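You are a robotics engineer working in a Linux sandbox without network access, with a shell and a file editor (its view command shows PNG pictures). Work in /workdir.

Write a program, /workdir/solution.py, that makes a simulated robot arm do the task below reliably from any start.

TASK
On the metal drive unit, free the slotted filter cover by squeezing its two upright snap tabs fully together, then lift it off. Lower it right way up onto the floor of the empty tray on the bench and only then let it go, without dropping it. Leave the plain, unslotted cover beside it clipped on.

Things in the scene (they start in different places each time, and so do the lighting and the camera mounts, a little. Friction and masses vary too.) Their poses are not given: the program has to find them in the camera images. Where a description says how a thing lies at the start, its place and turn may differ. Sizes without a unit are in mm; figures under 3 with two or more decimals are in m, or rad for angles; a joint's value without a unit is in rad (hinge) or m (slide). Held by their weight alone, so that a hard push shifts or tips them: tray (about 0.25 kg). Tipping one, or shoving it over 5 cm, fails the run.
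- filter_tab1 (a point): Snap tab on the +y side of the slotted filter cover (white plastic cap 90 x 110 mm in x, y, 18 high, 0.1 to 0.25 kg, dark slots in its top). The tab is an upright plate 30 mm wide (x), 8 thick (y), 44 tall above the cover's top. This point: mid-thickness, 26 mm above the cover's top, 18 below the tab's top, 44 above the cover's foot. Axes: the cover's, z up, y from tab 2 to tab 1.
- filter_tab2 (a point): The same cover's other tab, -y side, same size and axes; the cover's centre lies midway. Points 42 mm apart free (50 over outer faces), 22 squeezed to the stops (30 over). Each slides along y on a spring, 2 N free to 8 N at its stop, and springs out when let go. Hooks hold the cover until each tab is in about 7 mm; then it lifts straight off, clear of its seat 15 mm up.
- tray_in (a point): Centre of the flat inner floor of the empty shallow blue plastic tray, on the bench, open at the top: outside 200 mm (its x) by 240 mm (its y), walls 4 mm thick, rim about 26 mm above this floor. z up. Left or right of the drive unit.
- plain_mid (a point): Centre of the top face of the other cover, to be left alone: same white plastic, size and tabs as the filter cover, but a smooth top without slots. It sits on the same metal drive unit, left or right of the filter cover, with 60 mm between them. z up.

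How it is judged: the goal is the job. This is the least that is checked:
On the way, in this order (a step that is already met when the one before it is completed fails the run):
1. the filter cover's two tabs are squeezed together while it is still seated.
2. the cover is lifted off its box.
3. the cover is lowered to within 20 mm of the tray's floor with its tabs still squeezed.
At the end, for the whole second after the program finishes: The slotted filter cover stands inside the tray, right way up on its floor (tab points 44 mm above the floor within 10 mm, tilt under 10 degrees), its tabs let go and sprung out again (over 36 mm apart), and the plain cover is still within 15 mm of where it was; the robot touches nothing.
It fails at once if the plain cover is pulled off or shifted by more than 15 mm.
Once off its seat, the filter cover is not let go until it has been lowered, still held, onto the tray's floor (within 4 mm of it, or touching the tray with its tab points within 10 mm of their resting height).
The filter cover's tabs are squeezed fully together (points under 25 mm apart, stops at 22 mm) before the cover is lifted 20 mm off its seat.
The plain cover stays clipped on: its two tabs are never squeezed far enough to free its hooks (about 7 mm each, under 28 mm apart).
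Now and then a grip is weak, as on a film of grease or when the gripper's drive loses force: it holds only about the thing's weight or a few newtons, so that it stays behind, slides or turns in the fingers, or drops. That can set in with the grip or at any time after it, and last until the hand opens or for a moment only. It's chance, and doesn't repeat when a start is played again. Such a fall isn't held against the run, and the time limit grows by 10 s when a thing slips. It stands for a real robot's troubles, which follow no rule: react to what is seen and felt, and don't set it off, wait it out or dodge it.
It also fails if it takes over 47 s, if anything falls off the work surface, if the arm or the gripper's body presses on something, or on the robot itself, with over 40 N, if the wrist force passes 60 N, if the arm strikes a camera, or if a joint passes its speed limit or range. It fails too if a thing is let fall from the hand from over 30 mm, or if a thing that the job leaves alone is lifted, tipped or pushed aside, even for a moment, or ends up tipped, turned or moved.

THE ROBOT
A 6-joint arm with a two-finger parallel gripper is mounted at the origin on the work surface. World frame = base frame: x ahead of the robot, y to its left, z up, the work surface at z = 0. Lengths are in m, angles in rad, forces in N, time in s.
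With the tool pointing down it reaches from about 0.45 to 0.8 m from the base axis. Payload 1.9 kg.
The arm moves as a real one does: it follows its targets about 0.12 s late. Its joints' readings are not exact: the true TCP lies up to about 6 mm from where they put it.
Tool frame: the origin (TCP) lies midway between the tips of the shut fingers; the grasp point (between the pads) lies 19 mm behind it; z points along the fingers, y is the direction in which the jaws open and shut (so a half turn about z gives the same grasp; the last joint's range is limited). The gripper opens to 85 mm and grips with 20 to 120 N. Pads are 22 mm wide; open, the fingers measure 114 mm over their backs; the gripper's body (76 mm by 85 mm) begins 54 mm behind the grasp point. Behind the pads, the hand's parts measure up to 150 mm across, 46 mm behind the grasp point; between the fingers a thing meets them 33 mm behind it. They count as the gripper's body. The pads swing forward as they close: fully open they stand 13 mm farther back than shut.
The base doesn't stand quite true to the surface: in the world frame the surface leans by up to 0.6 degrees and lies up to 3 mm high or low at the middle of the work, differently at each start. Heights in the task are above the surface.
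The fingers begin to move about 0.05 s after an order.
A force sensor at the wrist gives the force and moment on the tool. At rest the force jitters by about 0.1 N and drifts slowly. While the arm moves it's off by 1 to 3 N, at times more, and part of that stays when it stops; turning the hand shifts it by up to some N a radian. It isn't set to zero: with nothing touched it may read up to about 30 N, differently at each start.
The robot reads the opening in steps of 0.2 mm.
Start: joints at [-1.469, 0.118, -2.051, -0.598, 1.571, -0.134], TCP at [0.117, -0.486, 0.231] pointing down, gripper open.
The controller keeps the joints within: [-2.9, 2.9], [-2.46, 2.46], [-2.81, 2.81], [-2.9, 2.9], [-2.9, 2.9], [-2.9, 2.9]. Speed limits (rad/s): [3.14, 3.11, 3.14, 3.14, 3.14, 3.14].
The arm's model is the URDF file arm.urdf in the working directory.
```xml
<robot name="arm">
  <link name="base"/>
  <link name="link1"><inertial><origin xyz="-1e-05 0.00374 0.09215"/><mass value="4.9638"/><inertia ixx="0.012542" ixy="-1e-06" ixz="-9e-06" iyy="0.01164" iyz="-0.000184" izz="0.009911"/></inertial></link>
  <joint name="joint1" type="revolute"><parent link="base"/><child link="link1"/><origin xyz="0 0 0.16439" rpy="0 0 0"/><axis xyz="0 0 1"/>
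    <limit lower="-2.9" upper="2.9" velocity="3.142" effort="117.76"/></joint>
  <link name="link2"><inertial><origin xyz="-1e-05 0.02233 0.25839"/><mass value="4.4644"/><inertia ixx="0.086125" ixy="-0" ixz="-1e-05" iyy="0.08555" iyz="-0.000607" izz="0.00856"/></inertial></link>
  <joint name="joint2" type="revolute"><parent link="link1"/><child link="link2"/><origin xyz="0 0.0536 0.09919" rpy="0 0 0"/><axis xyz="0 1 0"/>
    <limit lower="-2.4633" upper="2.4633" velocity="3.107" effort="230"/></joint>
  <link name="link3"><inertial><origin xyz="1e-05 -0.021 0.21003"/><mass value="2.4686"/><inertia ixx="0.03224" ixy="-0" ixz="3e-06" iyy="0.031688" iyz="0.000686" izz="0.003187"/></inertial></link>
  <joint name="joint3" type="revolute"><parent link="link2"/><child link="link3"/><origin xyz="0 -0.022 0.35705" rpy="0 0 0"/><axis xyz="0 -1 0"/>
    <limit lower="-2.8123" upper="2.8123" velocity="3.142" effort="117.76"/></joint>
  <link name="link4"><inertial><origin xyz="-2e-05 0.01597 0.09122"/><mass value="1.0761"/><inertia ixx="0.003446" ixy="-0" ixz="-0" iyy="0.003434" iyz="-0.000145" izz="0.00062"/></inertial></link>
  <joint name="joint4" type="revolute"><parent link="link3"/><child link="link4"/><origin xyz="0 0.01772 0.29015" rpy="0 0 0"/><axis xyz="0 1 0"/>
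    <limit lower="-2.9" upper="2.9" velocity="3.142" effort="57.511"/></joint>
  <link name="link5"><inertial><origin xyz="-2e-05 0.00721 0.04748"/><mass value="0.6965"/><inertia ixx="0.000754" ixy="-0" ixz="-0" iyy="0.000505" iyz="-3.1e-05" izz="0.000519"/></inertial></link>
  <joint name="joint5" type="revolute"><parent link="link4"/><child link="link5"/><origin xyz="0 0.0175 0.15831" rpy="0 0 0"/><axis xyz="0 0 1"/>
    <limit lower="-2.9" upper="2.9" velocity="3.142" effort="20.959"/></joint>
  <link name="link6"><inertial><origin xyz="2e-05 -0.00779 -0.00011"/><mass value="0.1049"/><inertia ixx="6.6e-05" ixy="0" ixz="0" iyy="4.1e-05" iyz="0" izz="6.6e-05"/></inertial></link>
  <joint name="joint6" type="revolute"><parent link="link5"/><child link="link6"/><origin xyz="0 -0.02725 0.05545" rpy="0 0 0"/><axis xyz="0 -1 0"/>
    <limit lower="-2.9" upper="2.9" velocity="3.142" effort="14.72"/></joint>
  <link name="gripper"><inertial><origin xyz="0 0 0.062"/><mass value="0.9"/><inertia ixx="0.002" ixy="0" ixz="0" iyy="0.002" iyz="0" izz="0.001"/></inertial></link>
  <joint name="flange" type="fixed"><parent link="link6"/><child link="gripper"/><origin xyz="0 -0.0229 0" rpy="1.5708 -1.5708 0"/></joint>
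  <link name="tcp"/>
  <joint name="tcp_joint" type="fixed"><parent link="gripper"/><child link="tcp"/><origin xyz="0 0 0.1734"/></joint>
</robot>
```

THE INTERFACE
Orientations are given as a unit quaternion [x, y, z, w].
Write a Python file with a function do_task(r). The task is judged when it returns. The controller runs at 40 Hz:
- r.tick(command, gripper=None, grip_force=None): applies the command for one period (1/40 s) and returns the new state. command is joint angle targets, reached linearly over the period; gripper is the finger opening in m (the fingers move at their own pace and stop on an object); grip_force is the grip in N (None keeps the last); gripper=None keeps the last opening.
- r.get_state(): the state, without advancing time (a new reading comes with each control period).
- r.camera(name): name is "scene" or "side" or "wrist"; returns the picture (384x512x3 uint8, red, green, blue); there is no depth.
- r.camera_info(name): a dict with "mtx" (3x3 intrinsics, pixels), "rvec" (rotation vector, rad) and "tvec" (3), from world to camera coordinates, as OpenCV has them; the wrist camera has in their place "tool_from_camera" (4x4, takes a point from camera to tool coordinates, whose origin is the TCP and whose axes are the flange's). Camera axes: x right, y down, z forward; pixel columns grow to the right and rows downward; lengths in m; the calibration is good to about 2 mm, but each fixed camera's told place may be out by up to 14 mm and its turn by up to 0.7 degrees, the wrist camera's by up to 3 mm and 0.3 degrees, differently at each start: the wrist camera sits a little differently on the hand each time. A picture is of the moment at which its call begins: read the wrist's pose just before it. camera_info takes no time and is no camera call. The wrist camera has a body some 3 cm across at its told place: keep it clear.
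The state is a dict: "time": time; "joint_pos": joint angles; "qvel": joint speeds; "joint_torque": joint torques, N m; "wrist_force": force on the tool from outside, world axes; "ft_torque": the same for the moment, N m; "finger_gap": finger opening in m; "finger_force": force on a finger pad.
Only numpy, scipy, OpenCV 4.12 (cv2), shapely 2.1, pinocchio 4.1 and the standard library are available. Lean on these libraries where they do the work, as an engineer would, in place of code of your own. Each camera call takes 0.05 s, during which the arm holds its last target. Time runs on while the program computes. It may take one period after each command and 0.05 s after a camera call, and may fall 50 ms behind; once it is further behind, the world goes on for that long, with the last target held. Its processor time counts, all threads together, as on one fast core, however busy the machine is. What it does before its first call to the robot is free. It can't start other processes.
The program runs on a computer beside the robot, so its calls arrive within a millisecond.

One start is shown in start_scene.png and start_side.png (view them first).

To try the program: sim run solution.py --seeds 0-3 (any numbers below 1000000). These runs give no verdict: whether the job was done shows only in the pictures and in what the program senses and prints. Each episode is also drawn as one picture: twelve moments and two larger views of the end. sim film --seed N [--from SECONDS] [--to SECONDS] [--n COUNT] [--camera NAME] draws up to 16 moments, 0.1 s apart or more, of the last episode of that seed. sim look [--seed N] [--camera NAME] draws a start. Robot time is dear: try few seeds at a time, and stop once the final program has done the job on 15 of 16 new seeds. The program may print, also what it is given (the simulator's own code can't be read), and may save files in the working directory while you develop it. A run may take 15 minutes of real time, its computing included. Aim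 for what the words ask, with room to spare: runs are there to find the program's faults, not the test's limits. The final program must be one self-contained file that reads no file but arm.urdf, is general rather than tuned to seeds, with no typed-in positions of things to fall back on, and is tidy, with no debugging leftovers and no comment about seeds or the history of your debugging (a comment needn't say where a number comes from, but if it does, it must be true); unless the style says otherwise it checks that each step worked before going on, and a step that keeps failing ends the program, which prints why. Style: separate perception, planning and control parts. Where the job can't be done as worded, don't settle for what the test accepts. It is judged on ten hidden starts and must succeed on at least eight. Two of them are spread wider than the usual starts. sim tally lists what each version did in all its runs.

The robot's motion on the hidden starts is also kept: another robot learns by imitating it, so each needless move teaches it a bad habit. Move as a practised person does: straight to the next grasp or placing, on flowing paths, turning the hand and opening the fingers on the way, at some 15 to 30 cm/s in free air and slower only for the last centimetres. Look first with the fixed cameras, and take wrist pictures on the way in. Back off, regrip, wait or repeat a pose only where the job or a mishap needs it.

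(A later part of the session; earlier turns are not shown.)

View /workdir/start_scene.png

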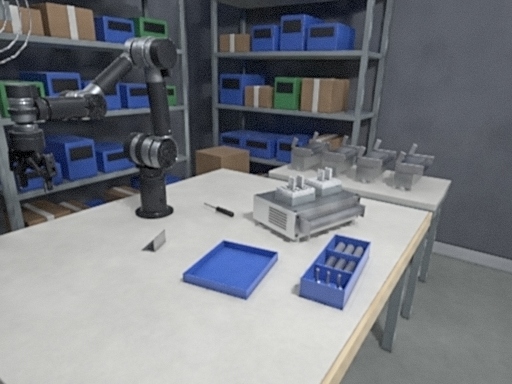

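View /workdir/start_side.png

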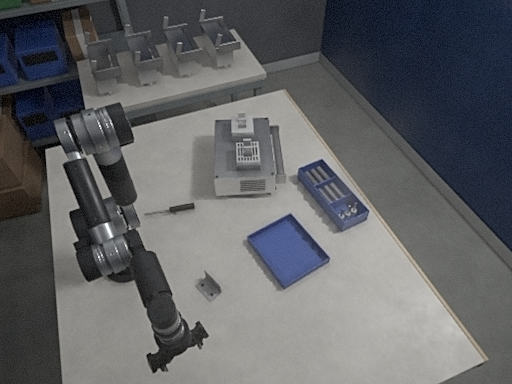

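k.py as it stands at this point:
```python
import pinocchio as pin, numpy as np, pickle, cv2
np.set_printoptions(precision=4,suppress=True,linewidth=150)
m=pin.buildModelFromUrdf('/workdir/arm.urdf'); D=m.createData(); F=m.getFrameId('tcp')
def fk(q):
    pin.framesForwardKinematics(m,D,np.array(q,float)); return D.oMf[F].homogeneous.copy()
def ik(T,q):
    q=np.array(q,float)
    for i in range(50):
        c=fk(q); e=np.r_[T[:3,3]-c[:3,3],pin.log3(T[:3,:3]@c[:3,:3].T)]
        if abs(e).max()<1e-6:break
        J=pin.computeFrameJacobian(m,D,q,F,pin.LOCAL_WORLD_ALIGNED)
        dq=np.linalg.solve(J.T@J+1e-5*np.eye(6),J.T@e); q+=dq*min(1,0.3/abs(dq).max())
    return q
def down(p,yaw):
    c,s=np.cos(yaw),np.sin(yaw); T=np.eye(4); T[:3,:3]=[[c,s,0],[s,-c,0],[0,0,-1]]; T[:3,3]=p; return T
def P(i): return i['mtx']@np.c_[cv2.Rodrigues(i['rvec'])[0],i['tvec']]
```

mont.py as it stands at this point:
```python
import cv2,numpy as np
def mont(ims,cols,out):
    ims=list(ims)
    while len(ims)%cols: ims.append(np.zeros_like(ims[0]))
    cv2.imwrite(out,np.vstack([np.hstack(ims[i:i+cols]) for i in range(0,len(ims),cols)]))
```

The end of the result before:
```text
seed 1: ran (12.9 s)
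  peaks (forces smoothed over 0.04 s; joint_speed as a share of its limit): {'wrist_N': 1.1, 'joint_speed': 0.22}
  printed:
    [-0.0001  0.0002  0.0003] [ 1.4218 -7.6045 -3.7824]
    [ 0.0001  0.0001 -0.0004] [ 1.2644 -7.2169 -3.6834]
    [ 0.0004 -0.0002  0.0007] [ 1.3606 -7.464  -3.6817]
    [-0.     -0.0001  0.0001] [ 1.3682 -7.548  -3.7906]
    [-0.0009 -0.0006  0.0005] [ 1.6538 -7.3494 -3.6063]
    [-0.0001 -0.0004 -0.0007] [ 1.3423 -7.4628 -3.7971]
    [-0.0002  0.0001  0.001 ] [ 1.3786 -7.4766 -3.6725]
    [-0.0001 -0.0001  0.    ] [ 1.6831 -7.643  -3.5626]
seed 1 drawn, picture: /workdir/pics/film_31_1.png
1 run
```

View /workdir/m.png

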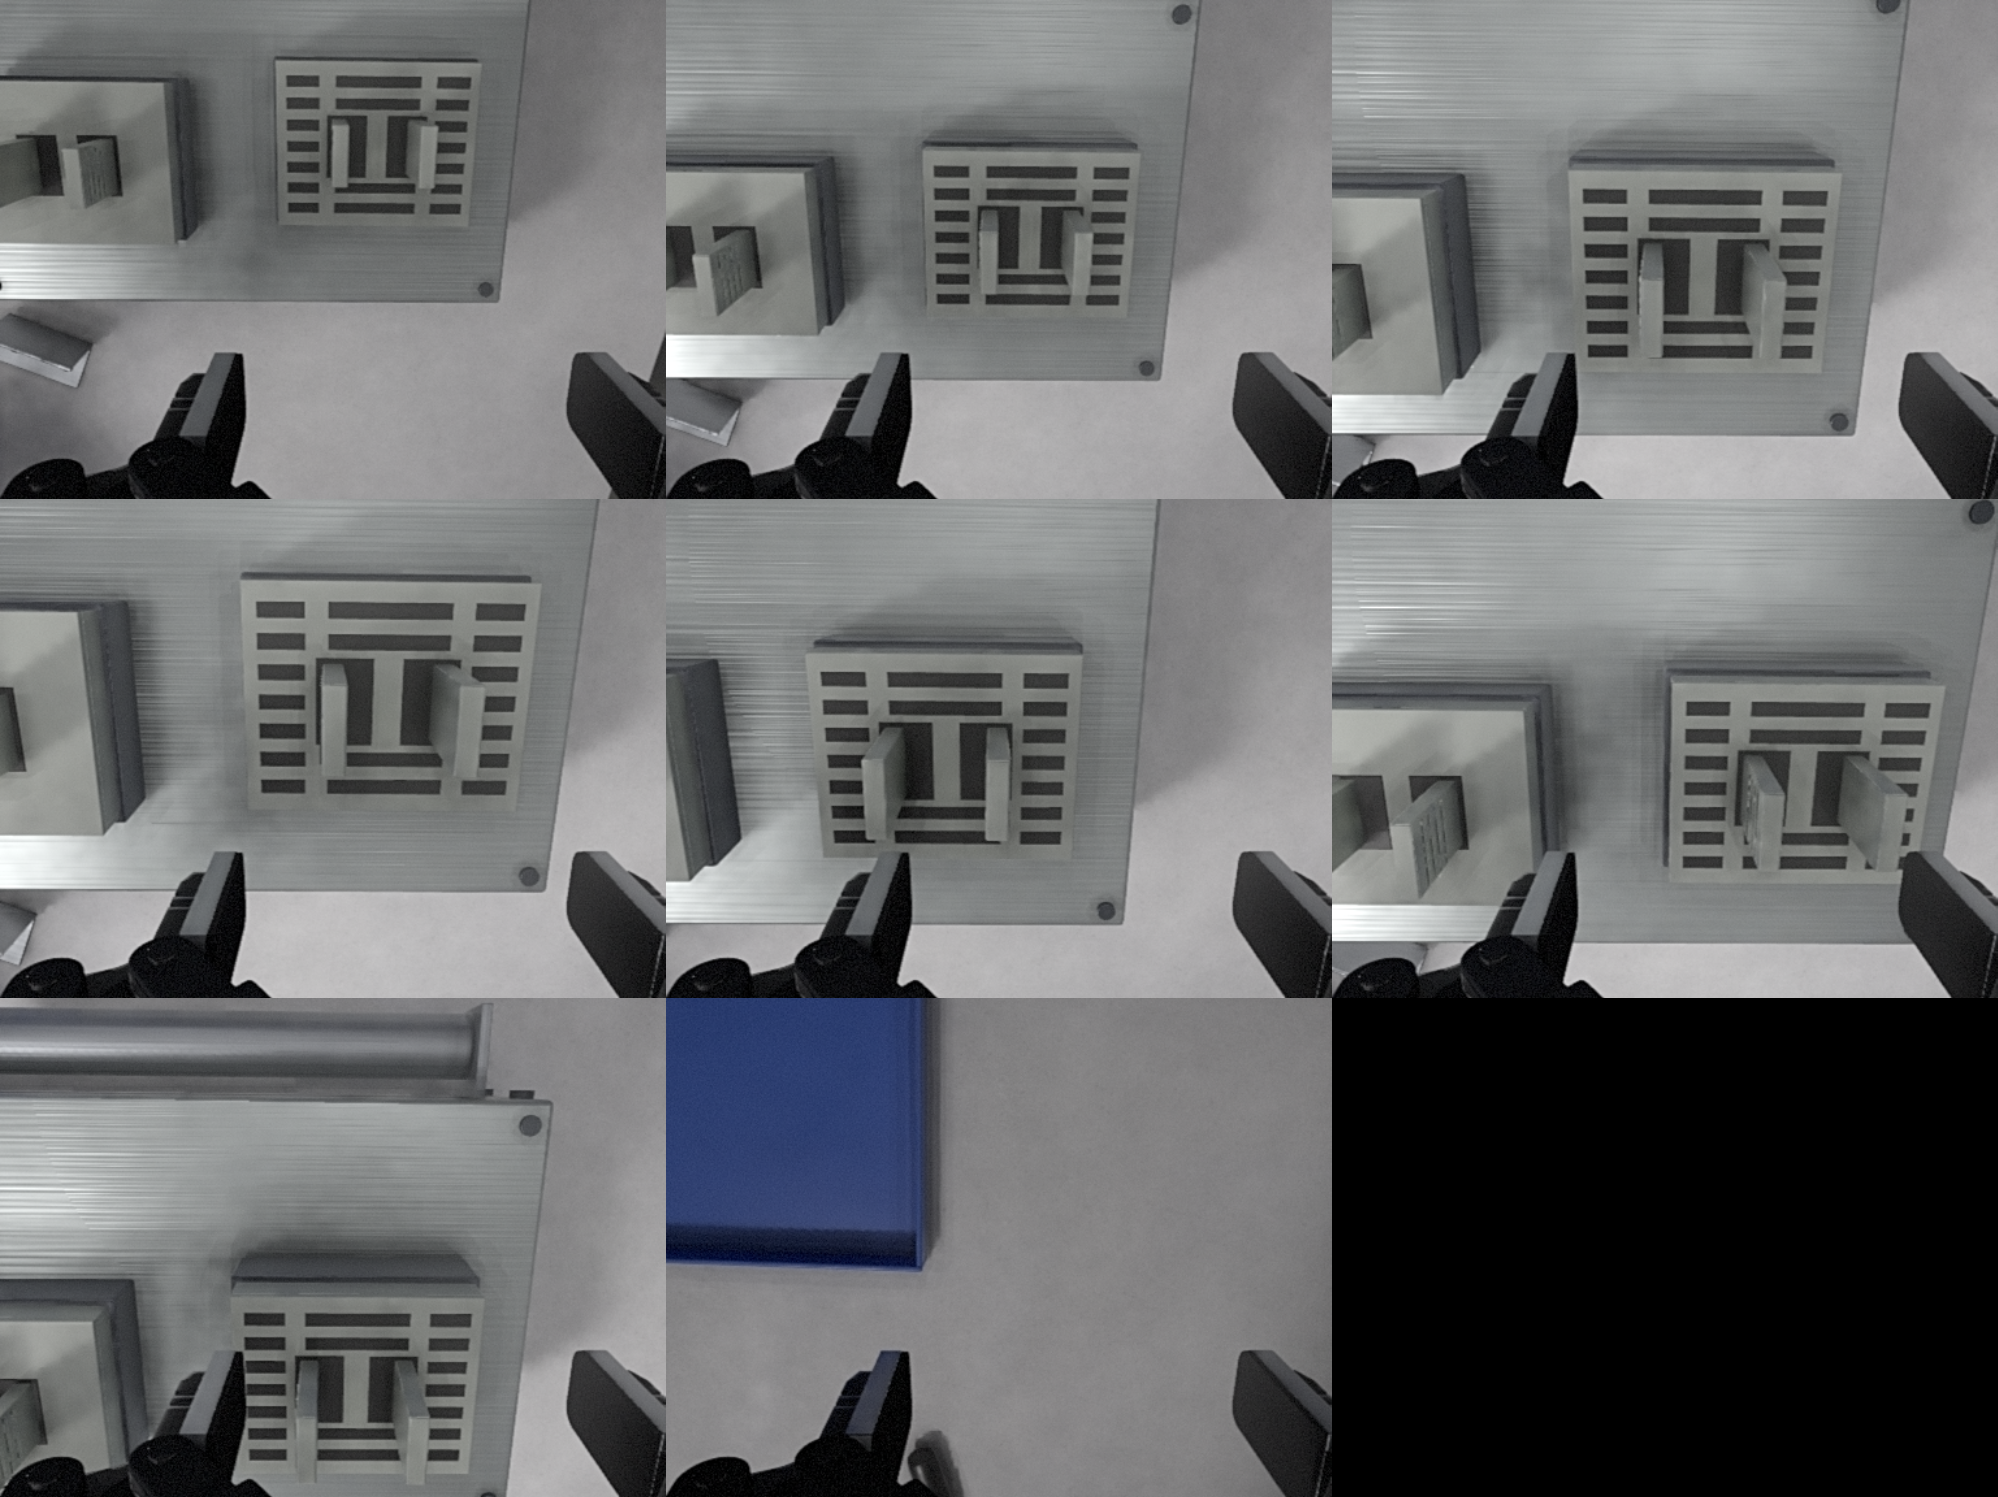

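```bash
cd /workdir; python3 -c "
from k import *
o=pickle.load(open('data/e1.pkl','rb'))
T,im,info=o[3]
c=(np.array([(241,580),(541,583),(516,810),(249,807)],float)-[0,499])/1.3
H=cv2.getPerspectiveTransform(c.astype('f4'),np.array([[100,100],[1200,100],[1200,1000],[100,1000]],'f4'))
w=cv2.warpPerspective(im[...,::-1],H,(1300,1100),flags=cv2.INTER_CUBIC);cv2.imwrite('m.png',cv2.convertScaleAbs(w,alpha=1.5))
g=cv2.GaussianBlur(w[...,1],(0,0),3)
n,l,st,ce=cv2.connectedComponentsWithStats((g<92).astype('u1'))
for s,e in zip(st,ce):
    if 2000<s[4]<60000: print((e-[650,550])/10,s[2:4]/10,s[4]/100)
obj=np.array([[.045,.055,0],[.045,-.055,0],[-.045,-.055,0],[-.045,.055,0]])
ok,rv,tv=cv2.solvePnP(obj,c,info['mtx'],None,flags=cv2.SOLVEPNP_IPPE)
M=np.eye(4);M[:3,:3]=cv2.Rodrigues(rv)[0];M[:3,3]=tv[:,0];print(T@info['tool_from_camera']@M)
"
```

View /workdir/m.png

```text
[ -0.1908 -46.6891] [105.8   2.6] 228.61
[-40.7839 -34.7106] [17.6  5.7] 96.51
[  0.3454 -34.6621] [46.2  6. ] 266.81
[ 40.9408 -34.6149] [18.2  6.1] 106.11
[-40.8327 -23.0099] [18.   6.1] 104.88
[  0.2175 -22.9578] [46.3  6. ] 268.97
[ 40.8325 -22.9885] [18.   6.1] 105.25
[-14.2272  -0.5457] [22.6 42.6] 479.8
[-40.7688 -11.2692] [18.   6.2] 106.8
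[ 40.9503 -11.4356] [18.   6.1] 100.19
[43.8432  0.3039] [11.9  6.4] 72.46
[-40.819    0.4276] [18.2  6.1] 105.96
[-40.7784  12.1628] [18.5  6.6] 116.94
[43.7215 11.8674] [12.   6.4] 72.66
[-40.8076  23.7927] [18.5  6.7] 115.15
[43.7251 23.4923] [12.   6.2] 70.95
[-0.0776 35.2393] [46.6  6.9] 292.01
[40.594  35.1152] [18.4  6.5] 113.47
[-40.8926  35.5067] [18.2  6.3] 109.25
[[ 0.9913 -0.1317 -0.0008  0.4885]
 [ 0.1317  0.9911  0.0171 -0.4285]
 [-0.0015 -0.0171  0.9999  0.1614]
 [ 0.      0.      0.      1.    ]]
```

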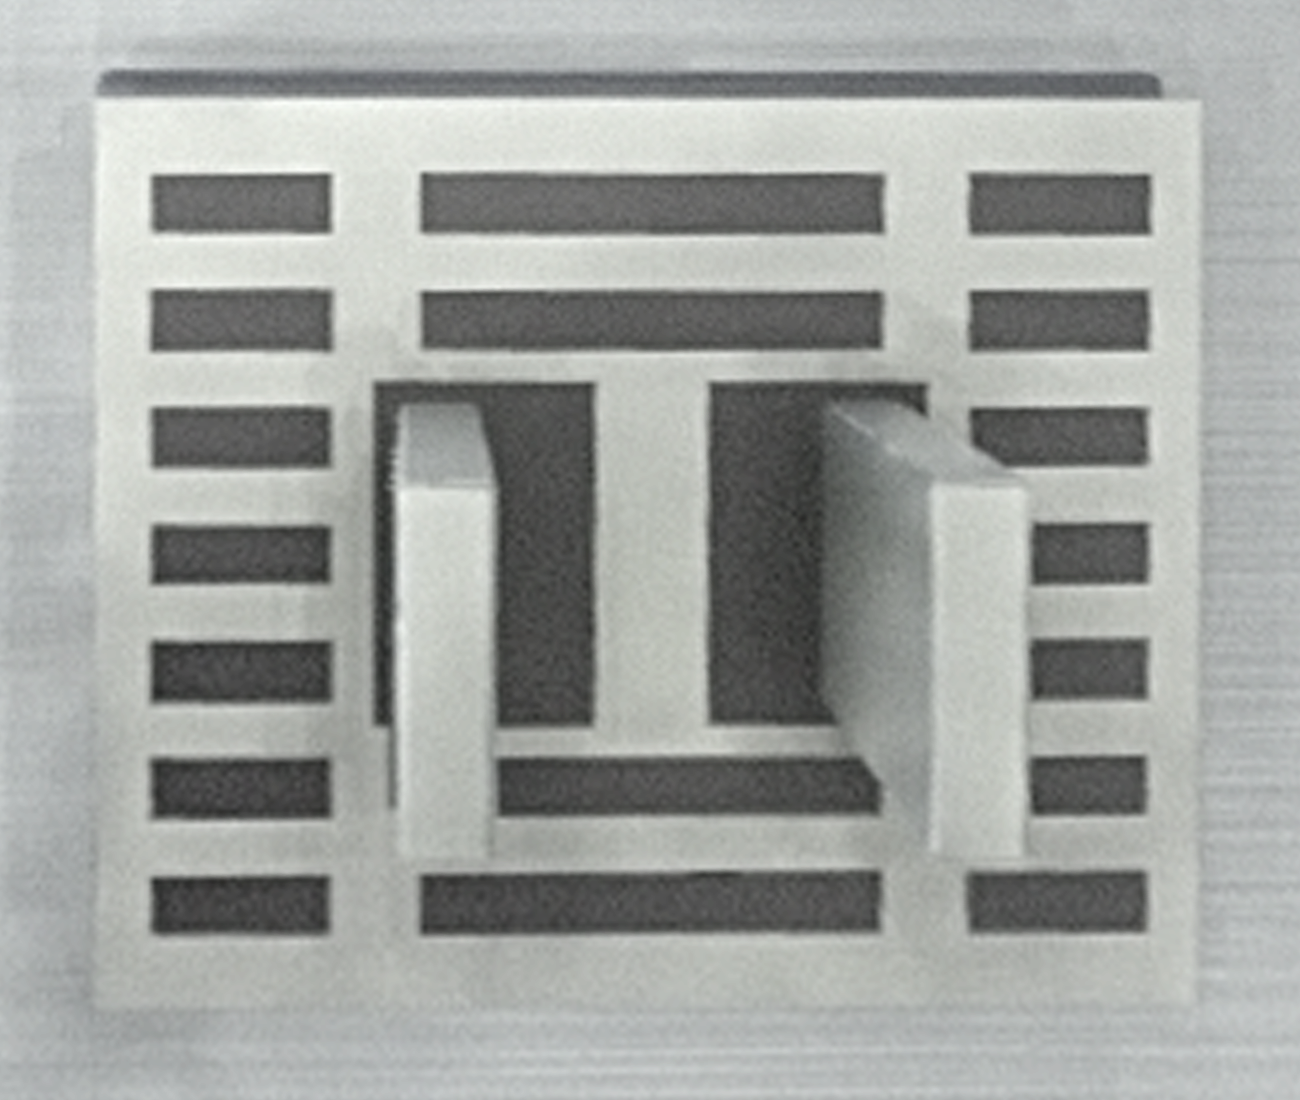

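```bash
cd /workdir; cat > p0_head.py <<'E'
"""Unclip the slotted filter cover from the drive unit and set it down in the empty tray.

Perception: the side camera finds the cover (by its slots) and the tray (by its colour); wrist
            pictures taken on the way refine both and show how the cover sits in the hand.
Planning:   hand poses and smooth, overlapping moves between them.
Control:    follows the moves, feels for the tabs and the tray's floor, and watches the grip.
"""
import os
from dataclasses import dataclass

import cv2
import numpy as np
import pinocchio as pin
from scipy.optimize import least_squares
from scipy.spatial.transform import Rotation

cv2.setNumThreads(1)

# The cover's frame has its origin at the centre of its top face, z up and y through the tabs.
COVER_HALF = np.array([0.045, 0.055])
COVER_HEIGHT = 0.018
TAB_HEIGHT = 0.044
TAB_HALF = np.array([0.015, 0.004])
TAB_Y = 0.021
SLOT_PITCH, SLOT_WIDTH = 0.035 / 3, 0.006
SLOTS = np.array([(k * SLOT_PITCH, y, 0.018) for y in (-0.041, 0.041) for k in range(-3, 4)]
                 + [(k * SLOT_PITCH, 0.0, 0.046) for k in (-3, -2, 2, 3)])    # x, y, length
UNIT_HEIGHT = 0.16          # drive unit with its covers; the plane in which the search begins

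TRAY_HALF = np.array([0.100, 0.120])
TRAY_WALL = 0.004
TRAY_FLOOR, TRAY_RIM = 0.004, 0.030


class TaskError(Exception):
    """A step failed in a way that trying again will not mend."""


def make_pose(position, rotation):
    pose = np.eye(4)
    pose[:3, :3], pose[:3, 3] = rotation, position
    return pose


def level_pose(position, yaw):
    return make_pose(position, Rotation.from_euler("z", yaw).as_matrix())


def yaw_of(pose):
    return np.arctan2(pose[1, 0], pose[0, 0])


def tilt_of(pose):
    return np.arccos(np.clip(pose[2, 2], -1, 1))


def transform(pose, points):
    return np.asarray(points) @ pose[:3, :3].T + pose[:3, 3]


def rectangle(half, centre=(0, 0)):
    return np.array([(-1, -1), (1, -1), (1, 1), (-1, 1)]) * half + centre


E
cat > p1_perc.py <<'E'
# ------------------------------------------------------------------------------------ perception

@dataclass
class View:
    """A picture with its camera's intrinsics and pose in the world."""
    image: np.ndarray
    mtx: np.ndarray
    pose: np.ndarray

    def plane_to_image(self, z):
        """Homography from (x, y) on the level plane at height z to pixels."""
        extrinsic = np.linalg.inv(self.pose)[:3]
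        return self.mtx @ np.c_[extrinsic[:, :2], extrinsic[:, 2] * z + extrinsic[:, 3]]

    def on_plane(self, pixels, z):
        """Where the rays through the pixels meet the level plane at height z."""
        pixels = np.asarray(pixels, float).reshape(-1, 1, 2)
        return cv2.perspectiveTransform(pixels, np.linalg.inv(self.plane_to_image(z)))[:, 0]

    def project(self, points):
        pixels = transform(np.linalg.inv(self.pose), points) @ self.mtx.T
        return pixels[:, :2] / pixels[:, 2:]


class BenchMap:
    """A top-down grid over the area ahead of the robot; columns run along x, rows along y."""
    LOW, HIGH = np.array([0.15, -0.85]), np.array([1.0, 0.85])
    REACH = (0.33, 0.87)

    def __init__(self, cell):
        self.cell = cell
        self.size = tuple(int(n) for n in (self.HIGH - self.LOW) / cell)
        self.xy = self.LOW + cell * np.dstack(np.meshgrid(*map(np.arange, self.size)))
        radius = np.linalg.norm(self.xy, axis=2)
        self.reachable = (radius > self.REACH[0]) & (radius < self.REACH[1])

    def rectify(self, view, channel, z):
        to_plane = np.array([[self.cell, 0, self.LOW[0]], [0, self.cell, self.LOW[1]], [0, 0, 1]])
        return cv2.warpPerspective(channel, view.plane_to_image(z) @ to_plane, self.size,
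                                   flags=cv2.INTER_CUBIC | cv2.WARP_INVERSE_MAP,
                                   borderMode=cv2.BORDER_REPLICATE)

    def stencil(self, rectangles, yaw, radius):
        """Rectangles, turned by yaw, drawn at this grid's scale about the stencil's centre."""
        n, fine = 2 * int(radius / self.cell) + 1, 5
        canvas = np.zeros((n * fine, n * fine), np.uint8)
        turn = level_pose(0, yaw)[:2, :2]
        for corners in rectangles:
            pixels = corners @ turn.T / self.cell * fine + (n * fine - 1) / 2
            cv2.fillConvexPoly(canvas, np.round(pixels).astype(np.int32), 1)
        return cv2.resize(canvas.astype(np.float32), (n, n), interpolation=cv2.INTER_AREA)


class CoverSearch:
    """Finds the slot pattern in a distant view by correlation over place and turn."""

    def __init__(self):
        self.map = BenchMap(0.0025)
        slots = [rectangle((SLOT_WIDTH / 2, length / 2), (x, y)) for x, y, length in SLOTS]
        self.yaws = np.radians(np.arange(-90, 90, 6))
        self.patterns = []
        for yaw in self.yaws:
            face = self.map.stencil([rectangle(COVER_HALF - 0.002)], yaw, 0.07)
            dark = cv2.GaussianBlur(self.map.stencil(slots, yaw, 0.07), (0, 0), 0.6)
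            self.patterns.append((-self.detail(dark) * face, face))

    @staticmethod
    def detail(image):
        return image - cv2.GaussianBlur(image, (0, 0), 1.6)

    def candidates(self, view, z, count):
        """The likeliest poses of a cover whose top is at height z, best first, with scores."""
        grey = np.log(cv2.cvtColor(view.image, cv2.COLOR_RGB2GRAY).astype(np.float32) + 20)
        detail = self.detail(self.map.rectify(view, grey, z))
        # Squash strong edges, so that faint but regular slots count for as much as they do.
        detail /= np.sqrt(cv2.GaussianBlur(detail ** 2, (0, 0), 3.0) + 0.02 ** 2)
        scores = np.array([cv2.filter2D(detail, -1, pattern / np.abs(pattern).sum())
                           for pattern, _ in self.patterns])
        best = scores.max(axis=0) * self.map.reachable
        found = []
        for _ in range(count):
            row, col = np.unravel_index(best.argmax(), best.shape)
            yaw = self.yaws[scores[:, row, col].argmax()]
            found.append((level_pose([*self.map.xy[row, col], z], yaw), float(best[row, col])))
            cv2.circle(best, (int(col), int(row)), int(0.08 / self.map.cell), 0, -1)
        return found


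def dark_bars(view):
    """Dark, bar-shaped blobs as seen from straight above: centres, long axes and lengths.

    They are measured on the level plane one unit below the camera.
    """
    grey = cv2.GaussianBlur(cv2.cvtColor(view.image, cv2.COLOR_RGB2GRAY), (0, 0), 0.8)
    surround = cv2.morphologyEx(grey, cv2.MORPH_CLOSE, np.ones((25, 25), np.uint8))
    dark = (grey < 0.72 * surround).astype(np.uint8)
    contours, _ = cv2.findContours(dark, cv2.RETR_LIST, cv2.CHAIN_APPROX_NONE)
    to_plane = np.linalg.inv(view.plane_to_image(view.pose[2, 3] - 1))
    height, width = grey.shape
    bars = []
    for contour in contours:
        x, y, w, h = cv2.boundingRect(contour)
        cut_off = x == 0 or y == 0 or x + w == width or y + h == height
        if cut_off or not 20 < cv2.contourArea(contour) < 4000:
            continue
        m = cv2.moments(1000 * cv2.perspectiveTransform(contour.astype(np.float32), to_plane))
        spread, axes = np.linalg.eigh(np.array([[m["mu20"], m["mu11"]], [m["mu11"], m["mu02"]]]))
        across, along = np.sqrt(12 * np.abs(spread) / m["m00"])
        if 1.8 < along / across < 13 and m["m00"] > 0.9 * across * along:
            bars.append((m["m10"] / m["m00"], m["m01"] / m["m00"], *axes[:, 1], along))
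    bars = np.array(bars).reshape(-1, 5)
    return bars[:, :2] / 1000, bars[:, 2:4], bars[:, 4] / 1000 + 1 / view.mtx[0, 0]


def match_slots(to_cover, centres, axes, lengths, tolerance):
    """Index pairs (slot, bar) that agree in place and length under a homography to the cover."""
    ends = centres[:, None] + axes[:, None] * lengths[:, None, None] * np.array([[-0.5], [0.5]])
    ends = cv2.perspectiveTransform(ends, to_cover)
    miss = np.linalg.norm((ends.mean(axis=1) - SLOTS[:, None, :2]) * (1, 0.6), axis=2)
    misfit = np.abs(np.abs(ends[:, 1, 1] - ends[:, 0, 1]) / SLOTS[:, None, 2] - 1)
    miss[misfit > tolerance / 0.016] = np.inf
    slots = np.flatnonzero(miss.min(axis=1) < tolerance)
    return slots, miss[slots].argmin(axis=1)


def slot_guesses(centres, axes, lengths):
    """Maps to the cover's plane, from taking two neighbouring bars for two of its short slots."""
    steps = centres - centres[:, None]
    across = np.abs(steps[..., 0] * axes[:, None, 1] - steps[..., 1] * axes[:, None, 0])
    along = np.abs(np.sum(steps * axes[:, None], axis=2))
    neighbours = ((np.abs(across / lengths[:, None] - 0.65) < 0.25) & (along < 0.5 * across)
                  & (np.abs(lengths / lengths[:, None] - 1) < 0.12))
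    pairs = np.argwhere(np.triu(neighbours))
    for i, j in pairs[::1 + len(pairs) // 12]:
        basis = np.c_[steps[i, j] / SLOT_PITCH, axes[i] * lengths[i] / SLOTS[0, 2]]
        basis[:, 1] *= np.sign(np.linalg.det(basis))
        linear = np.linalg.inv(basis)
        for slot in SLOTS[(SLOTS[:, 1] != 0) & (SLOTS[:, 0] < 2.5 * SLOT_PITCH), :2]:
            yield np.vstack([np.c_[linear, slot - linear @ centres[i]], (0, 0, 1)])


def measure_cover(view):
    """The filter cover's full pose from its slots in a close view, or None if it is not seen."""
    bars = dark_bars(view)
    centres = bars[0]
    matches = [match_slots(guess, *bars, 0.005) for guess in slot_guesses(*bars)]
    best = (), ()
    for slots, seen in sorted(matches, key=lambda match: -len(match[0]))[:12]:
        for tolerance in (0.004, 0.002, 0.0012):
            if len(slots) < 5 or np.ptp(SLOTS[slots, 1]) == 0:
                slots = ()
                break
            affine = np.linalg.lstsq(np.c_[centres[seen], np.ones(len(seen))], SLOTS[slots, :2],
                                     rcond=None)[0]
            to_cover = np.vstack([affine.T, (0, 0, 1)])
            if tolerance < 0.004 and len(slots) >= 8:
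                homography = cv2.findHomography(centres[seen], SLOTS[slots, :2])[0]
                to_cover = to_cover if homography is None else homography
            slots, seen = match_slots(to_cover, *bars, tolerance)
        if len(slots) > len(best[0]):
            best = slots, seen
    slots, seen = best
    if len(slots) < 7:
        return None
    model = np.c_[SLOTS[slots, :2], np.zeros(len(slots))]
    pixels = view.project(np.c_[centres[seen], np.full(len(seen), view.pose[2, 3] - 1)])
    ok, rvec, tvec = cv2.solvePnP(model, pixels, view.mtx, None, flags=cv2.SOLVEPNP_SQPNP)
    if not ok:
        return None
    rvec, tvec = cv2.solvePnPRefineLM(model, pixels, view.mtx, None, rvec, tvec)
    pose = view.pose @ make_pose(tvec[:, 0], cv2.Rodrigues(rvec)[0])
    error = np.linalg.norm(view.project(transform(pose, model)) - pixels, axis=1).mean()
    return pose if error < 1.2 else None


def blue_mask(view):
    red, green, blue = cv2.split(cv2.GaussianBlur(view.image, (0, 0), 0.8).astype(np.float32))
    return (blue > 1.2 * np.maximum(red, green) + 4).astype(np.uint8)


class TraySearch:
    """Finds the tray in a distant view: an all-blue rectangle of its size with no blue round it."""

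    def __init__(self):
        self.map = BenchMap(0.005)
        self.yaws = np.radians(np.arange(-90, 90, 6))
        self.shapes = [[self.map.stencil([rectangle(TRAY_HALF + grow)], yaw, 0.21)
                        for grow in (0, 0.008, 0.03)] for yaw in self.yaws]

    def find(self, view, cover):
        """The tray's pose. Blue that is missing counts less where the drive unit may hide it."""
        blue = self.map.rectify(view, blue_mask(view).astype(np.float32), TRAY_RIM / 2)
        behind_cover = view.on_plane(view.project([cover[:3, 3]]), TRAY_RIM / 2)[0]
        in_sight = np.clip(np.linalg.norm(self.map.xy - behind_cover, axis=2) / 0.6, 0, 1)
        evidence = (blue - (1 - blue) * in_sight).astype(np.float32)
        scores = np.array([(cv2.filter2D(evidence, -1, inside)
                            - cv2.filter2D(blue, -1, 1.5 * (outer - inner))) / inside.sum()
                           for inside, inner, outer in self.shapes]) * self.map.reachable
        turn, row, col = np.unravel_index(scores.argmax(), scores.shape)
        if scores[turn, row, col] < 0.15:
            raise TaskError("the empty tray is not in the side camera's picture")
        guess = level_pose([*self.map.xy[row, col], TRAY_FLOOR], self.yaws[turn])
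        return fit_tray(view, guess)


def fit_tray(view, guess):
    """Fits the tray's outline to the blue's border; what the view leaves open stays as guessed."""
    contours, _ = cv2.findContours(blue_mask(view), cv2.RETR_EXTERNAL, cv2.CHAIN_APPROX_NONE)
    pixels = np.vstack([np.zeros((0, 1, 2)), *contours])[:, 0]
    pixels = pixels[np.all((pixels > 1) & (pixels < np.array(view.image.shape[1::-1]) - 2), axis=1)]
    if len(pixels) < 50:
        return guess
    border = np.array([view.on_plane(pixels, z) for z in (0, TRAY_RIM)])
    start = np.array([*guess[:2, 3], yaw_of(guess)])

    def outside(params, points):
        c, s = np.cos(params[2]), np.sin(params[2])
        local = (points - params[:2]) @ np.array([[c, -s], [s, c]])
        return (np.abs(local) - TRAY_HALF).max(axis=2).min(axis=0)

    border = border[:, np.abs(outside(start, border)) < 0.03]
    if border.shape[1] < 50:
        return guess
    border = border[:, ::1 + border.shape[1] // 300]
    fit = least_squares(lambda p: np.r_[outside(p, border), (p - start) * (0.2, 0.2, 0.05)],
                        start, loss="cauchy", f_scale=0.004, x_scale=(1, 1, 10), max_nfev=15)
    return level_pose([*fit.x[:2], TRAY_FLOOR], fit.x[2])


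E
cat > t1.py <<'E'
exec(open('p0_head.py').read()+open('p1_perc.py').read())
import pickle,time
from mont import mont
np.set_printoptions(precision=4,suppress=True,linewidth=150)
def fixed(d,c):
    i=d[c+'_info']; return View(d[c],i['mtx'],np.linalg.inv(make_pose(i['tvec'],cv2.Rodrigues(i['rvec'])[0])))
def draw(im,v,pose,half,col,z=0):
    p=v.project(transform(pose,np.c_[rectangle(half),np.full(4,z)])); cv2.polylines(im,[np.round(p*16).astype('i4')],True,col,1,cv2.LINE_AA,4)
if __name__=='__main__':
  for T,im,info in pickle.load(open('data/e1.pkl','rb')):
    v=View(im,info['mtx'],T@info['tool_from_camera']);t=time.time();p=measure_cover(v)
    print(time.time()-t,None if p is None else (p[:3,3],np.degrees([yaw_of(p),tilt_of(p)])))
  cs,ts=CoverSearch(),TraySearch(); ims=[]
  for s in range(1,31):
    d=pickle.load(open(f'data/s{s}.pkl','rb'));v=fixed(d,'side');t=time.time()
    c=cs.candidates(v,UNIT_HEIGHT,3);t1=time.time();tr=ts.find(v,c[0][0]);t2=time.time()
    print(s,np.array([x[1] for x in c]),c[0][0][:2,3],round(np.degrees(yaw_of(c[0][0]))),tr[:2,3],round(np.degrees(yaw_of(tr))),np.array([t1-t,t2-t1]))
    im=v.image[...,::-1].copy();draw(im,v,c[0][0],COVER_HALF,(0,0,255));draw(im,v,tr,TRAY_HALF,(0,255,0),.026);ims.append(im[80:,130:450])
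  mont(ims,6,'m.png')
E
python3 t1.py
```

View /workdir/m.png

```text
0.06929183006286621 (array([ 0.4884, -0.4286,  0.1599]), array([7.4341, 1.1107]))
0.03655242919921875 (array([ 0.4876, -0.4285,  0.1596]), array([7.3762, 0.6548]))
0.036934852600097656 (array([ 0.4879, -0.4288,  0.161 ]), array([7.1623, 1.6661]))
0.03360414505004883 (array([ 0.4883, -0.4288,  0.1611]), array([7.357 , 0.6242]))
0.038197994232177734 (array([ 0.4877, -0.4281,  0.1607]), array([7.3477, 1.2379]))
0.033684730529785156 (array([ 0.4877, -0.4294,  0.1605]), array([7.5165, 0.7175]))
0.03223848342895508 (array([ 0.487 , -0.4287,  0.161 ]), array([7.614 , 0.7348]))
0.004136085510253906 None
1 [0.6563 0.3575 0.3233] [0.53  0.245] -6 [ 0.6316 -0.1807] -13 [2.8326 0.8942]
2 [0.7463 0.3305 0.3237] [ 0.49  -0.435] 6 [0.602  0.2779] -3 [1.9475 0.9032]
3 [0.5696 0.3643 0.3613] [0.5825 0.125 ] -6 [ 0.4635 -0.2576] -5 [2.7391 0.8923]
4 [0.7308 0.3778 0.3423] [ 0.495 -0.08 ] -12 [0.4912 0.1788] -9 [2.123  0.9082]
5 [0.6622 0.4414 0.3656] [ 0.505 -0.235] 12 [0.5379 0.2553] -8 [2.3282 0.9241]
6 [0.8485 0.409  0.3338] [0.525  0.0875] -6 [ 0.5822 -0.316 ] -8 [2.7692 0.9456]
7 [0.6253 0.3512 0.311 ] [ 0.48   -0.0325] 6 [0.4362 0.2145] 7 [2.8624 0.9539]
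8 [0.5448 0.3391 0.3251] [ 0.3975 -0.3325] -6 [0.5652 0.3111] 9 [3.0151 0.9157]
9 [0.4997 0.2988 0.2943] [0.575  0.3725] 30 [ 0.4492 -0.2834] -6 [1.9847 0.9048]
10 [0.9009 0.3851 0.3802] [0.52   0.1825] -12 [ 0.5544 -0.1517] 6 [1.9495 0.9023]
11 [0.4861 0.3906 0.3204] [ 0.4675 -0.235 ] 0 [0.3953 0.2998] -8 [1.9517 0.8989]
12 [0.8413 0.3368 0.2996] [0.41   0.2625] -12 [ 0.3771 -0.2695] -8 [1.9526 0.9101]
13 [0.8313 0.4108 0.3732] [ 0.52   -0.1275] 6 [0.4867 0.1564] -17 [1.9166 0.9019]
14 [0.6509 0.3773 0.3405] [ 0.6   -0.085] 0 [0.5744 0.1596] 6 [2.0397 0.8837]
15 [0.5826 0.3594 0.3589] [ 0.47 -0.29] -18 [0.5207 0.1154] 8 [1.8904 0.8925]
16 [0.7033 0.4055 0.3548] [0.5325 0.1475] 6 [ 0.4375 -0.3683] -4 [1.8747 0.96  ]
17 [0.6761 0.3307 0.3178] [0.585  0.3225] -18 [ 0.4302 -0.2142] 1 [2.9294 0.9452]
18 [0.8532 0.3285 0.3079] [ 0.45  -0.235] -24 [0.5601 0.3244] 1 [2.3779 0.9262]
19 [0.7505 0.4542 0.3598] [ 0.5  -0.25] 12 [0.4266 0.2886] 11 [2.5793 0.9165]
20 [0.6127 0.3411 0.3074] [ 0.57 -0.3 ] -6 [0.6022 0.2558] 1 [3.2047 0.9231]
21 [0.7508 0.3862 0.3578] [0.445  0.4175] 12 [ 0.5341 -0.2537] -8 [3.1266 0.928 ]
22 [0.6789 0.3378 0.3107] [ 0.4975 -0.2275] -12 [0.6147 0.2906] 8 [2.9332 0.9936]
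23 [0.5354 0.3611 0.2977] [ 0.46   -0.0725] -12 [0.5739 0.1683] -9 [3.5699 0.9791]
24 [0.5746 0.3623 0.3523] [0.55   0.1525] -6 [ 0.4158 -0.0959] -6 [2.0779 0.9378]
25 [0.7531 0.3906 0.3362] [0.355  0.3275] 18 [ 0.4851 -0.3444] 5 [2.2381 0.9116]
26 [0.8384 0.3583 0.3387] [0.59   0.0975] -12 [ 0.4681 -0.1961] -8 [2.0512 0.9351]
27 [0.8204 0.4432 0.3995] [ 0.465  -0.1625] -12 [0.5127 0.1427] -8 [2.1396 0.9226]
28 [0.5986 0.3581 0.3185] [0.45 0.43] 18 [ 0.5763 -0.1973] 10 [2.0544 0.9208]
29 [0.6601 0.3764 0.359 ] [0.55   0.0975] 6 [ 0.3604 -0.1904] 2 [2.0131 0.9208]
30 [0.6875 0.3213 0.2816] [0.5625 0.4175] 12 [ 0.4526 -0.0884] -9 [2.2248 0.9395]
```

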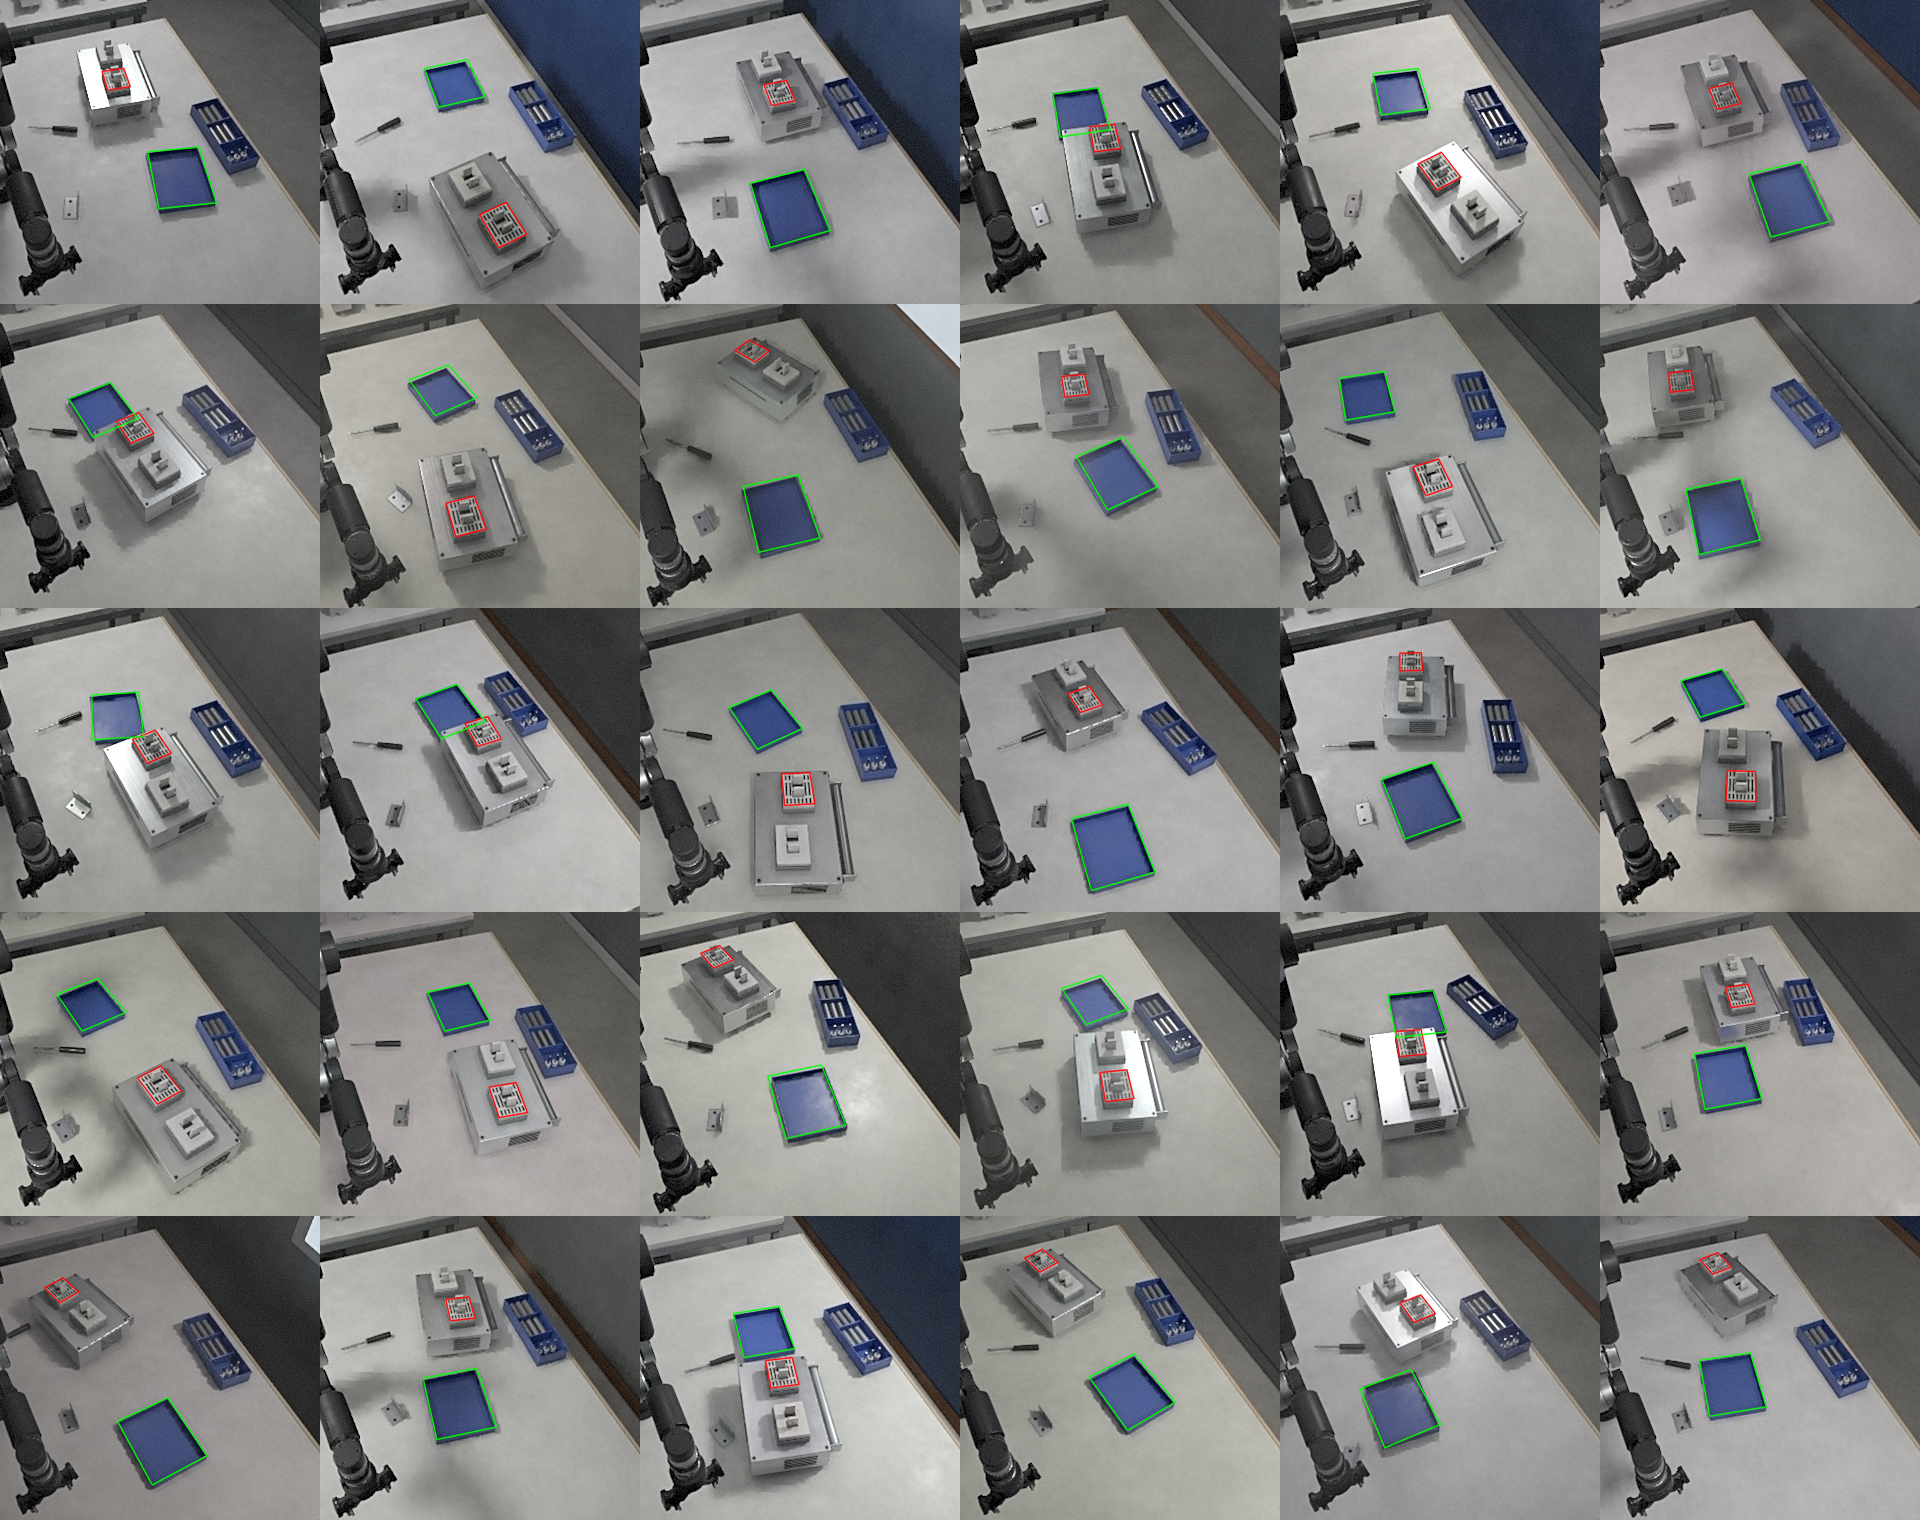

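```bash
cd /workdir; python3 - <<'E'
s=open('p1_perc.py').read()
s=s.replace('''    LOW, HIGH = np.array([0.15, -0.85]), np.array([1.0, 0.85])
''','''    LOW, HIGH = np.array([0.1, -0.8]), np.array([1.0, 0.8])
''').replace("int(n) for n in (self.HIGH","round(n) for n in (self.HIGH")
s=s.replace('''interpolation=cv2.INTER_AREA)

''','''interpolation=cv2.INTER_AREA)

    def spectrum(self, stencil):
        """A stencil made ready for correlate()."""
        padded = np.zeros(self.size[::-1], np.float32)
        padded[:len(stencil), :len(stencil)] = stencil
        return np.conj(fft.rfft2(np.roll(padded, -(len(stencil) // 2), axis=(0, 1))))

    @staticmethod
    def correlate(image, spectra):
        transformed = fft.rfft2(image.astype(np.float32))
        return np.array([fft.irfft2(transformed * spectrum) for spectrum in spectra])

''')
s=s.replace("            self.patterns.append((-self.detail(dark) * face, face))","""            pattern = -self.detail(dark) * face
            self.patterns.append(self.map.spectrum(pattern / np.abs(pattern).sum()))""")
s=s.replace('''np.array([cv2.filter2D(detail, -1, pattern / np.abs(pattern).sum())
                           for pattern, _ in self.patterns])''','self.map.correlate(detail, self.patterns)')
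s=s.replace('''        self.shapes = [[self.map.stencil([rectangle(TRAY_HALF + grow)], yaw, 0.21)
                        for grow in (0, 0.008, 0.03)] for yaw in self.yaws]
''','''        self.insides, self.rings = [], []
        for yaw in self.yaws:
            inside, inner, outer = (self.map.stencil([rectangle(TRAY_HALF + grow)], yaw, 0.21)
                                    for grow in (0, 0.008, 0.03))
            self.insides.append(self.map.spectrum(inside / inside.sum()))
            self.rings.append(self.map.spectrum((outer - inner) / inside.sum()))
''')
a=s.index("        evidence = (blue"); b=s.index("        turn, row, col")
s=s[:a]+'''        scores = (self.map.correlate(blue - (1 - blue) * in_sight, self.insides)
                  - 1.5 * self.map.correlate(blue, self.rings)) * self.map.reachable
'''+s[b:]
open('p1_perc.py','w').write(s)
s=open('p0_head.py').read().replace("from scipy.optimize","from scipy import fft\nfrom scipy.optimize");open('p0_head.py','w').write(s)
E
python3 t1.py | tail -30
cat > t2.py <<'E'
from t1 import *
cs=CoverSearch()
for s in range(1,31):
    d=pickle.load(open(f'data/s{s}.pkl','rb'));v=fixed(d,'side')
    print(s,np.round([cs.candidates(v,z,1)[0][1] for z in (.08,.1,.12,.14,.16,.18,.2,.22)],2))
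E
python3 t2.py
```

```text
1 [0.6563 0.3233 0.3071] [0.53  0.245] -6 [ 0.6316 -0.1807] -13 [0.6372 0.0579]
2 [0.7463 0.3305 0.3237] [ 0.49  -0.435] 6 [0.602  0.2779] -3 [0.1253 0.0522]
3 [0.5696 0.3613 0.3282] [0.5825 0.125 ] -6 [ 0.4635 -0.2576] -5 [0.1068 0.0865]
4 [0.7308 0.3778 0.3423] [ 0.495 -0.08 ] -12 [0.4912 0.1788] -9 [0.0822 0.057 ]
5 [0.6622 0.4414 0.3656] [ 0.505 -0.235] 12 [0.5379 0.2553] -8 [0.0822 0.0531]
6 [0.8485 0.409  0.3338] [0.525  0.0875] -6 [ 0.5822 -0.316 ] -8 [0.0759 0.0504]
7 [0.6253 0.3512 0.311 ] [ 0.48   -0.0325] 6 [0.4362 0.2145] 7 [0.077  0.0527]
8 [0.5448 0.3391 0.3251] [ 0.3975 -0.3325] -6 [0.5652 0.3111] 9 [0.0799 0.0583]
9 [0.4997 0.2988 0.2943] [0.575  0.3725] 30 [ 0.4492 -0.2834] -6 [0.0782 0.0531]
10 [0.9009 0.3851 0.3802] [0.52   0.1825] -12 [ 0.5544 -0.1517] 6 [0.0788 0.0517]
11 [0.4861 0.3906 0.3204] [ 0.4675 -0.235 ] 0 [0.3953 0.2998] -8 [0.0859 0.0525]
12 [0.8413 0.3368 0.2996] [0.41   0.2625] -12 [ 0.3771 -0.2695] -8 [0.0803 0.054 ]
13 [0.8313 0.4108 0.3732] [ 0.52   -0.1275] 6 [0.4867 0.1564] -17 [0.0774 0.0559]
14 [0.6509 0.3773 0.3405] [ 0.6   -0.085] 0 [0.5744 0.1596] 6 [0.0902 0.0543]
15 [0.5826 0.3594 0.3589] [ 0.47 -0.29] -18 [0.5207 0.1154] 8 [0.0796 0.0564]
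16 [0.7033 0.4055 0.3548] [0.5325 0.1475] 6 [ 0.4375 -0.3683] -4 [0.0902 0.0515]
17 [0.6761 0.3307 0.3178] [0.585  0.3225] -18 [ 0.4302 -0.2142] 1 [0.0793 0.0553]
18 [0.8532 0.3285 0.3079] [ 0.45  -0.235] -24 [0.5601 0.3244] 1 [0.0909 0.0532]
19 [0.7505 0.4542 0.3598] [ 0.5  -0.25] 12 [0.4266 0.2886] 11 [0.079  0.0527]
20 [0.6127 0.3411 0.3074] [ 0.57 -0.3 ] -6 [0.6022 0.2558] 1 [0.0771 0.0551]
21 [0.7508 0.3862 0.3578] [0.445  0.4175] 12 [ 0.5341 -0.2537] -8 [0.0836 0.0556]
22 [0.6789 0.3378 0.3107] [ 0.4975 -0.2275] -12 [0.6147 0.2906] 8 [0.0937 0.0743]
23 [0.5354 0.3611 0.3182] [ 0.46   -0.0725] -12 [0.5739 0.1683] -9 [0.1169 0.0668]
24 [0.5746 0.3623 0.3523] [0.55   0.1525] -6 [ 0.4158 -0.0959] -6 [0.0938 0.0667]
25 [0.7531 0.3906 0.3362] [0.355  0.3275] 18 [ 0.4851 -0.3444] 5 [0.1036 0.0726]
26 [0.8384 0.3583 0.3387] [0.59   0.0975] -12 [ 0.4681 -0.1961] -8 [0.0866 0.0537]
27 [0.8204 0.4432 0.3995] [ 0.465  -0.1625] -12 [0.5127 0.1427] -8 [0.0939 0.0661]
28 [0.5986 0.3581 0.3185] [0.45 0.43] 18 [ 0.5763 -0.1973] 10 [0.0932 0.068 ]
29 [0.6601 0.3764 0.359 ] [0.55   0.0975] 6 [ 0.3604 -0.1904] 2 [0.0907 0.0732]
30 [0.6875 0.3213 0.3075] [0.5625 0.4175] 12 [ 0.4526 -0.0884] -9 [0.1054 0.0569]
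1 [0.44 0.55 0.61 0.59 0.66 0.62 0.49 0.43]
2 [0.59 0.63 0.78 0.84 0.75 0.58 0.48 0.42]
3 [0.41 0.43 0.5  0.54 0.57 0.55 0.48 0.37]
4 [0.41 0.54 0.66 0.74 0.73 0.74 0.59 0.49]
5 [0.45 0.57 0.64 0.74 0.66 0.7  0.52 0.48]
6 [0.54 0.71 0.76 0.79 0.85 0.73 0.54 0.44]
7 [0.4  0.44 0.53 0.62 0.63 0.6  0.51 0.39]
8 [0.4  0.46 0.55 0.59 0.54 0.47 0.38 0.32]
9 [0.49 0.53 0.55 0.54 0.5  0.45 0.36 0.32]
10 [0.54 0.64 0.82 0.8  0.9  0.79 0.72 0.53]
11 [0.37 0.45 0.5  0.5  0.49 0.48 0.41 0.34]
12 [0.49 0.68 0.8  0.81 0.84 0.83 0.68 0.49]
13 [0.55 0.68 0.81 0.74 0.83 0.69 0.61 0.46]
14 [0.43 0.52 0.57 0.68 0.65 0.54 0.52 0.43]
15 [0.38 0.42 0.53 0.6  0.58 0.53 0.48 0.36]
16 [0.5  0.61 0.73 0.69 0.7  0.66 0.52 0.41]
17 [0.38 0.5  0.61 0.68 0.68 0.6  0.49 0.4 ]
18 [0.46 0.63 0.75 0.81 0.85 0.8  0.64 0.48]
19 [0.47 0.58 0.71 0.69 0.75 0.58 0.55 0.4 ]
20 [0.4  0.52 0.59 0.62 0.61 0.56 0.48 0.38]
21 [0.67 0.77 0.83 0.83 0.75 0.63 0.48 0.38]
22 [0.38 0.52 0.57 0.68 0.68 0.61 0.54 0.45]
23 [0.32 0.41 0.46 0.53 0.54 0.47 0.44 0.36]
24 [0.37 0.47 0.55 0.52 0.57 0.53 0.4  0.37]
25 [0.5  0.6  0.7  0.77 0.75 0.65 0.58 0.47]
26 [0.51 0.62 0.74 0.83 0.84 0.78 0.65 0.47]
27 [0.51 0.68 0.76 0.82 0.82 0.74 0.6  0.47]
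28 [0.52 0.57 0.62 0.64 0.6  0.53 0.42 0.36]
29 [0.42 0.49 0.6  0.65 0.66 0.57 0.48 0.43]
30 [0.41 0.52 0.61 0.67 0.69 0.66 0.58 0.47]
```

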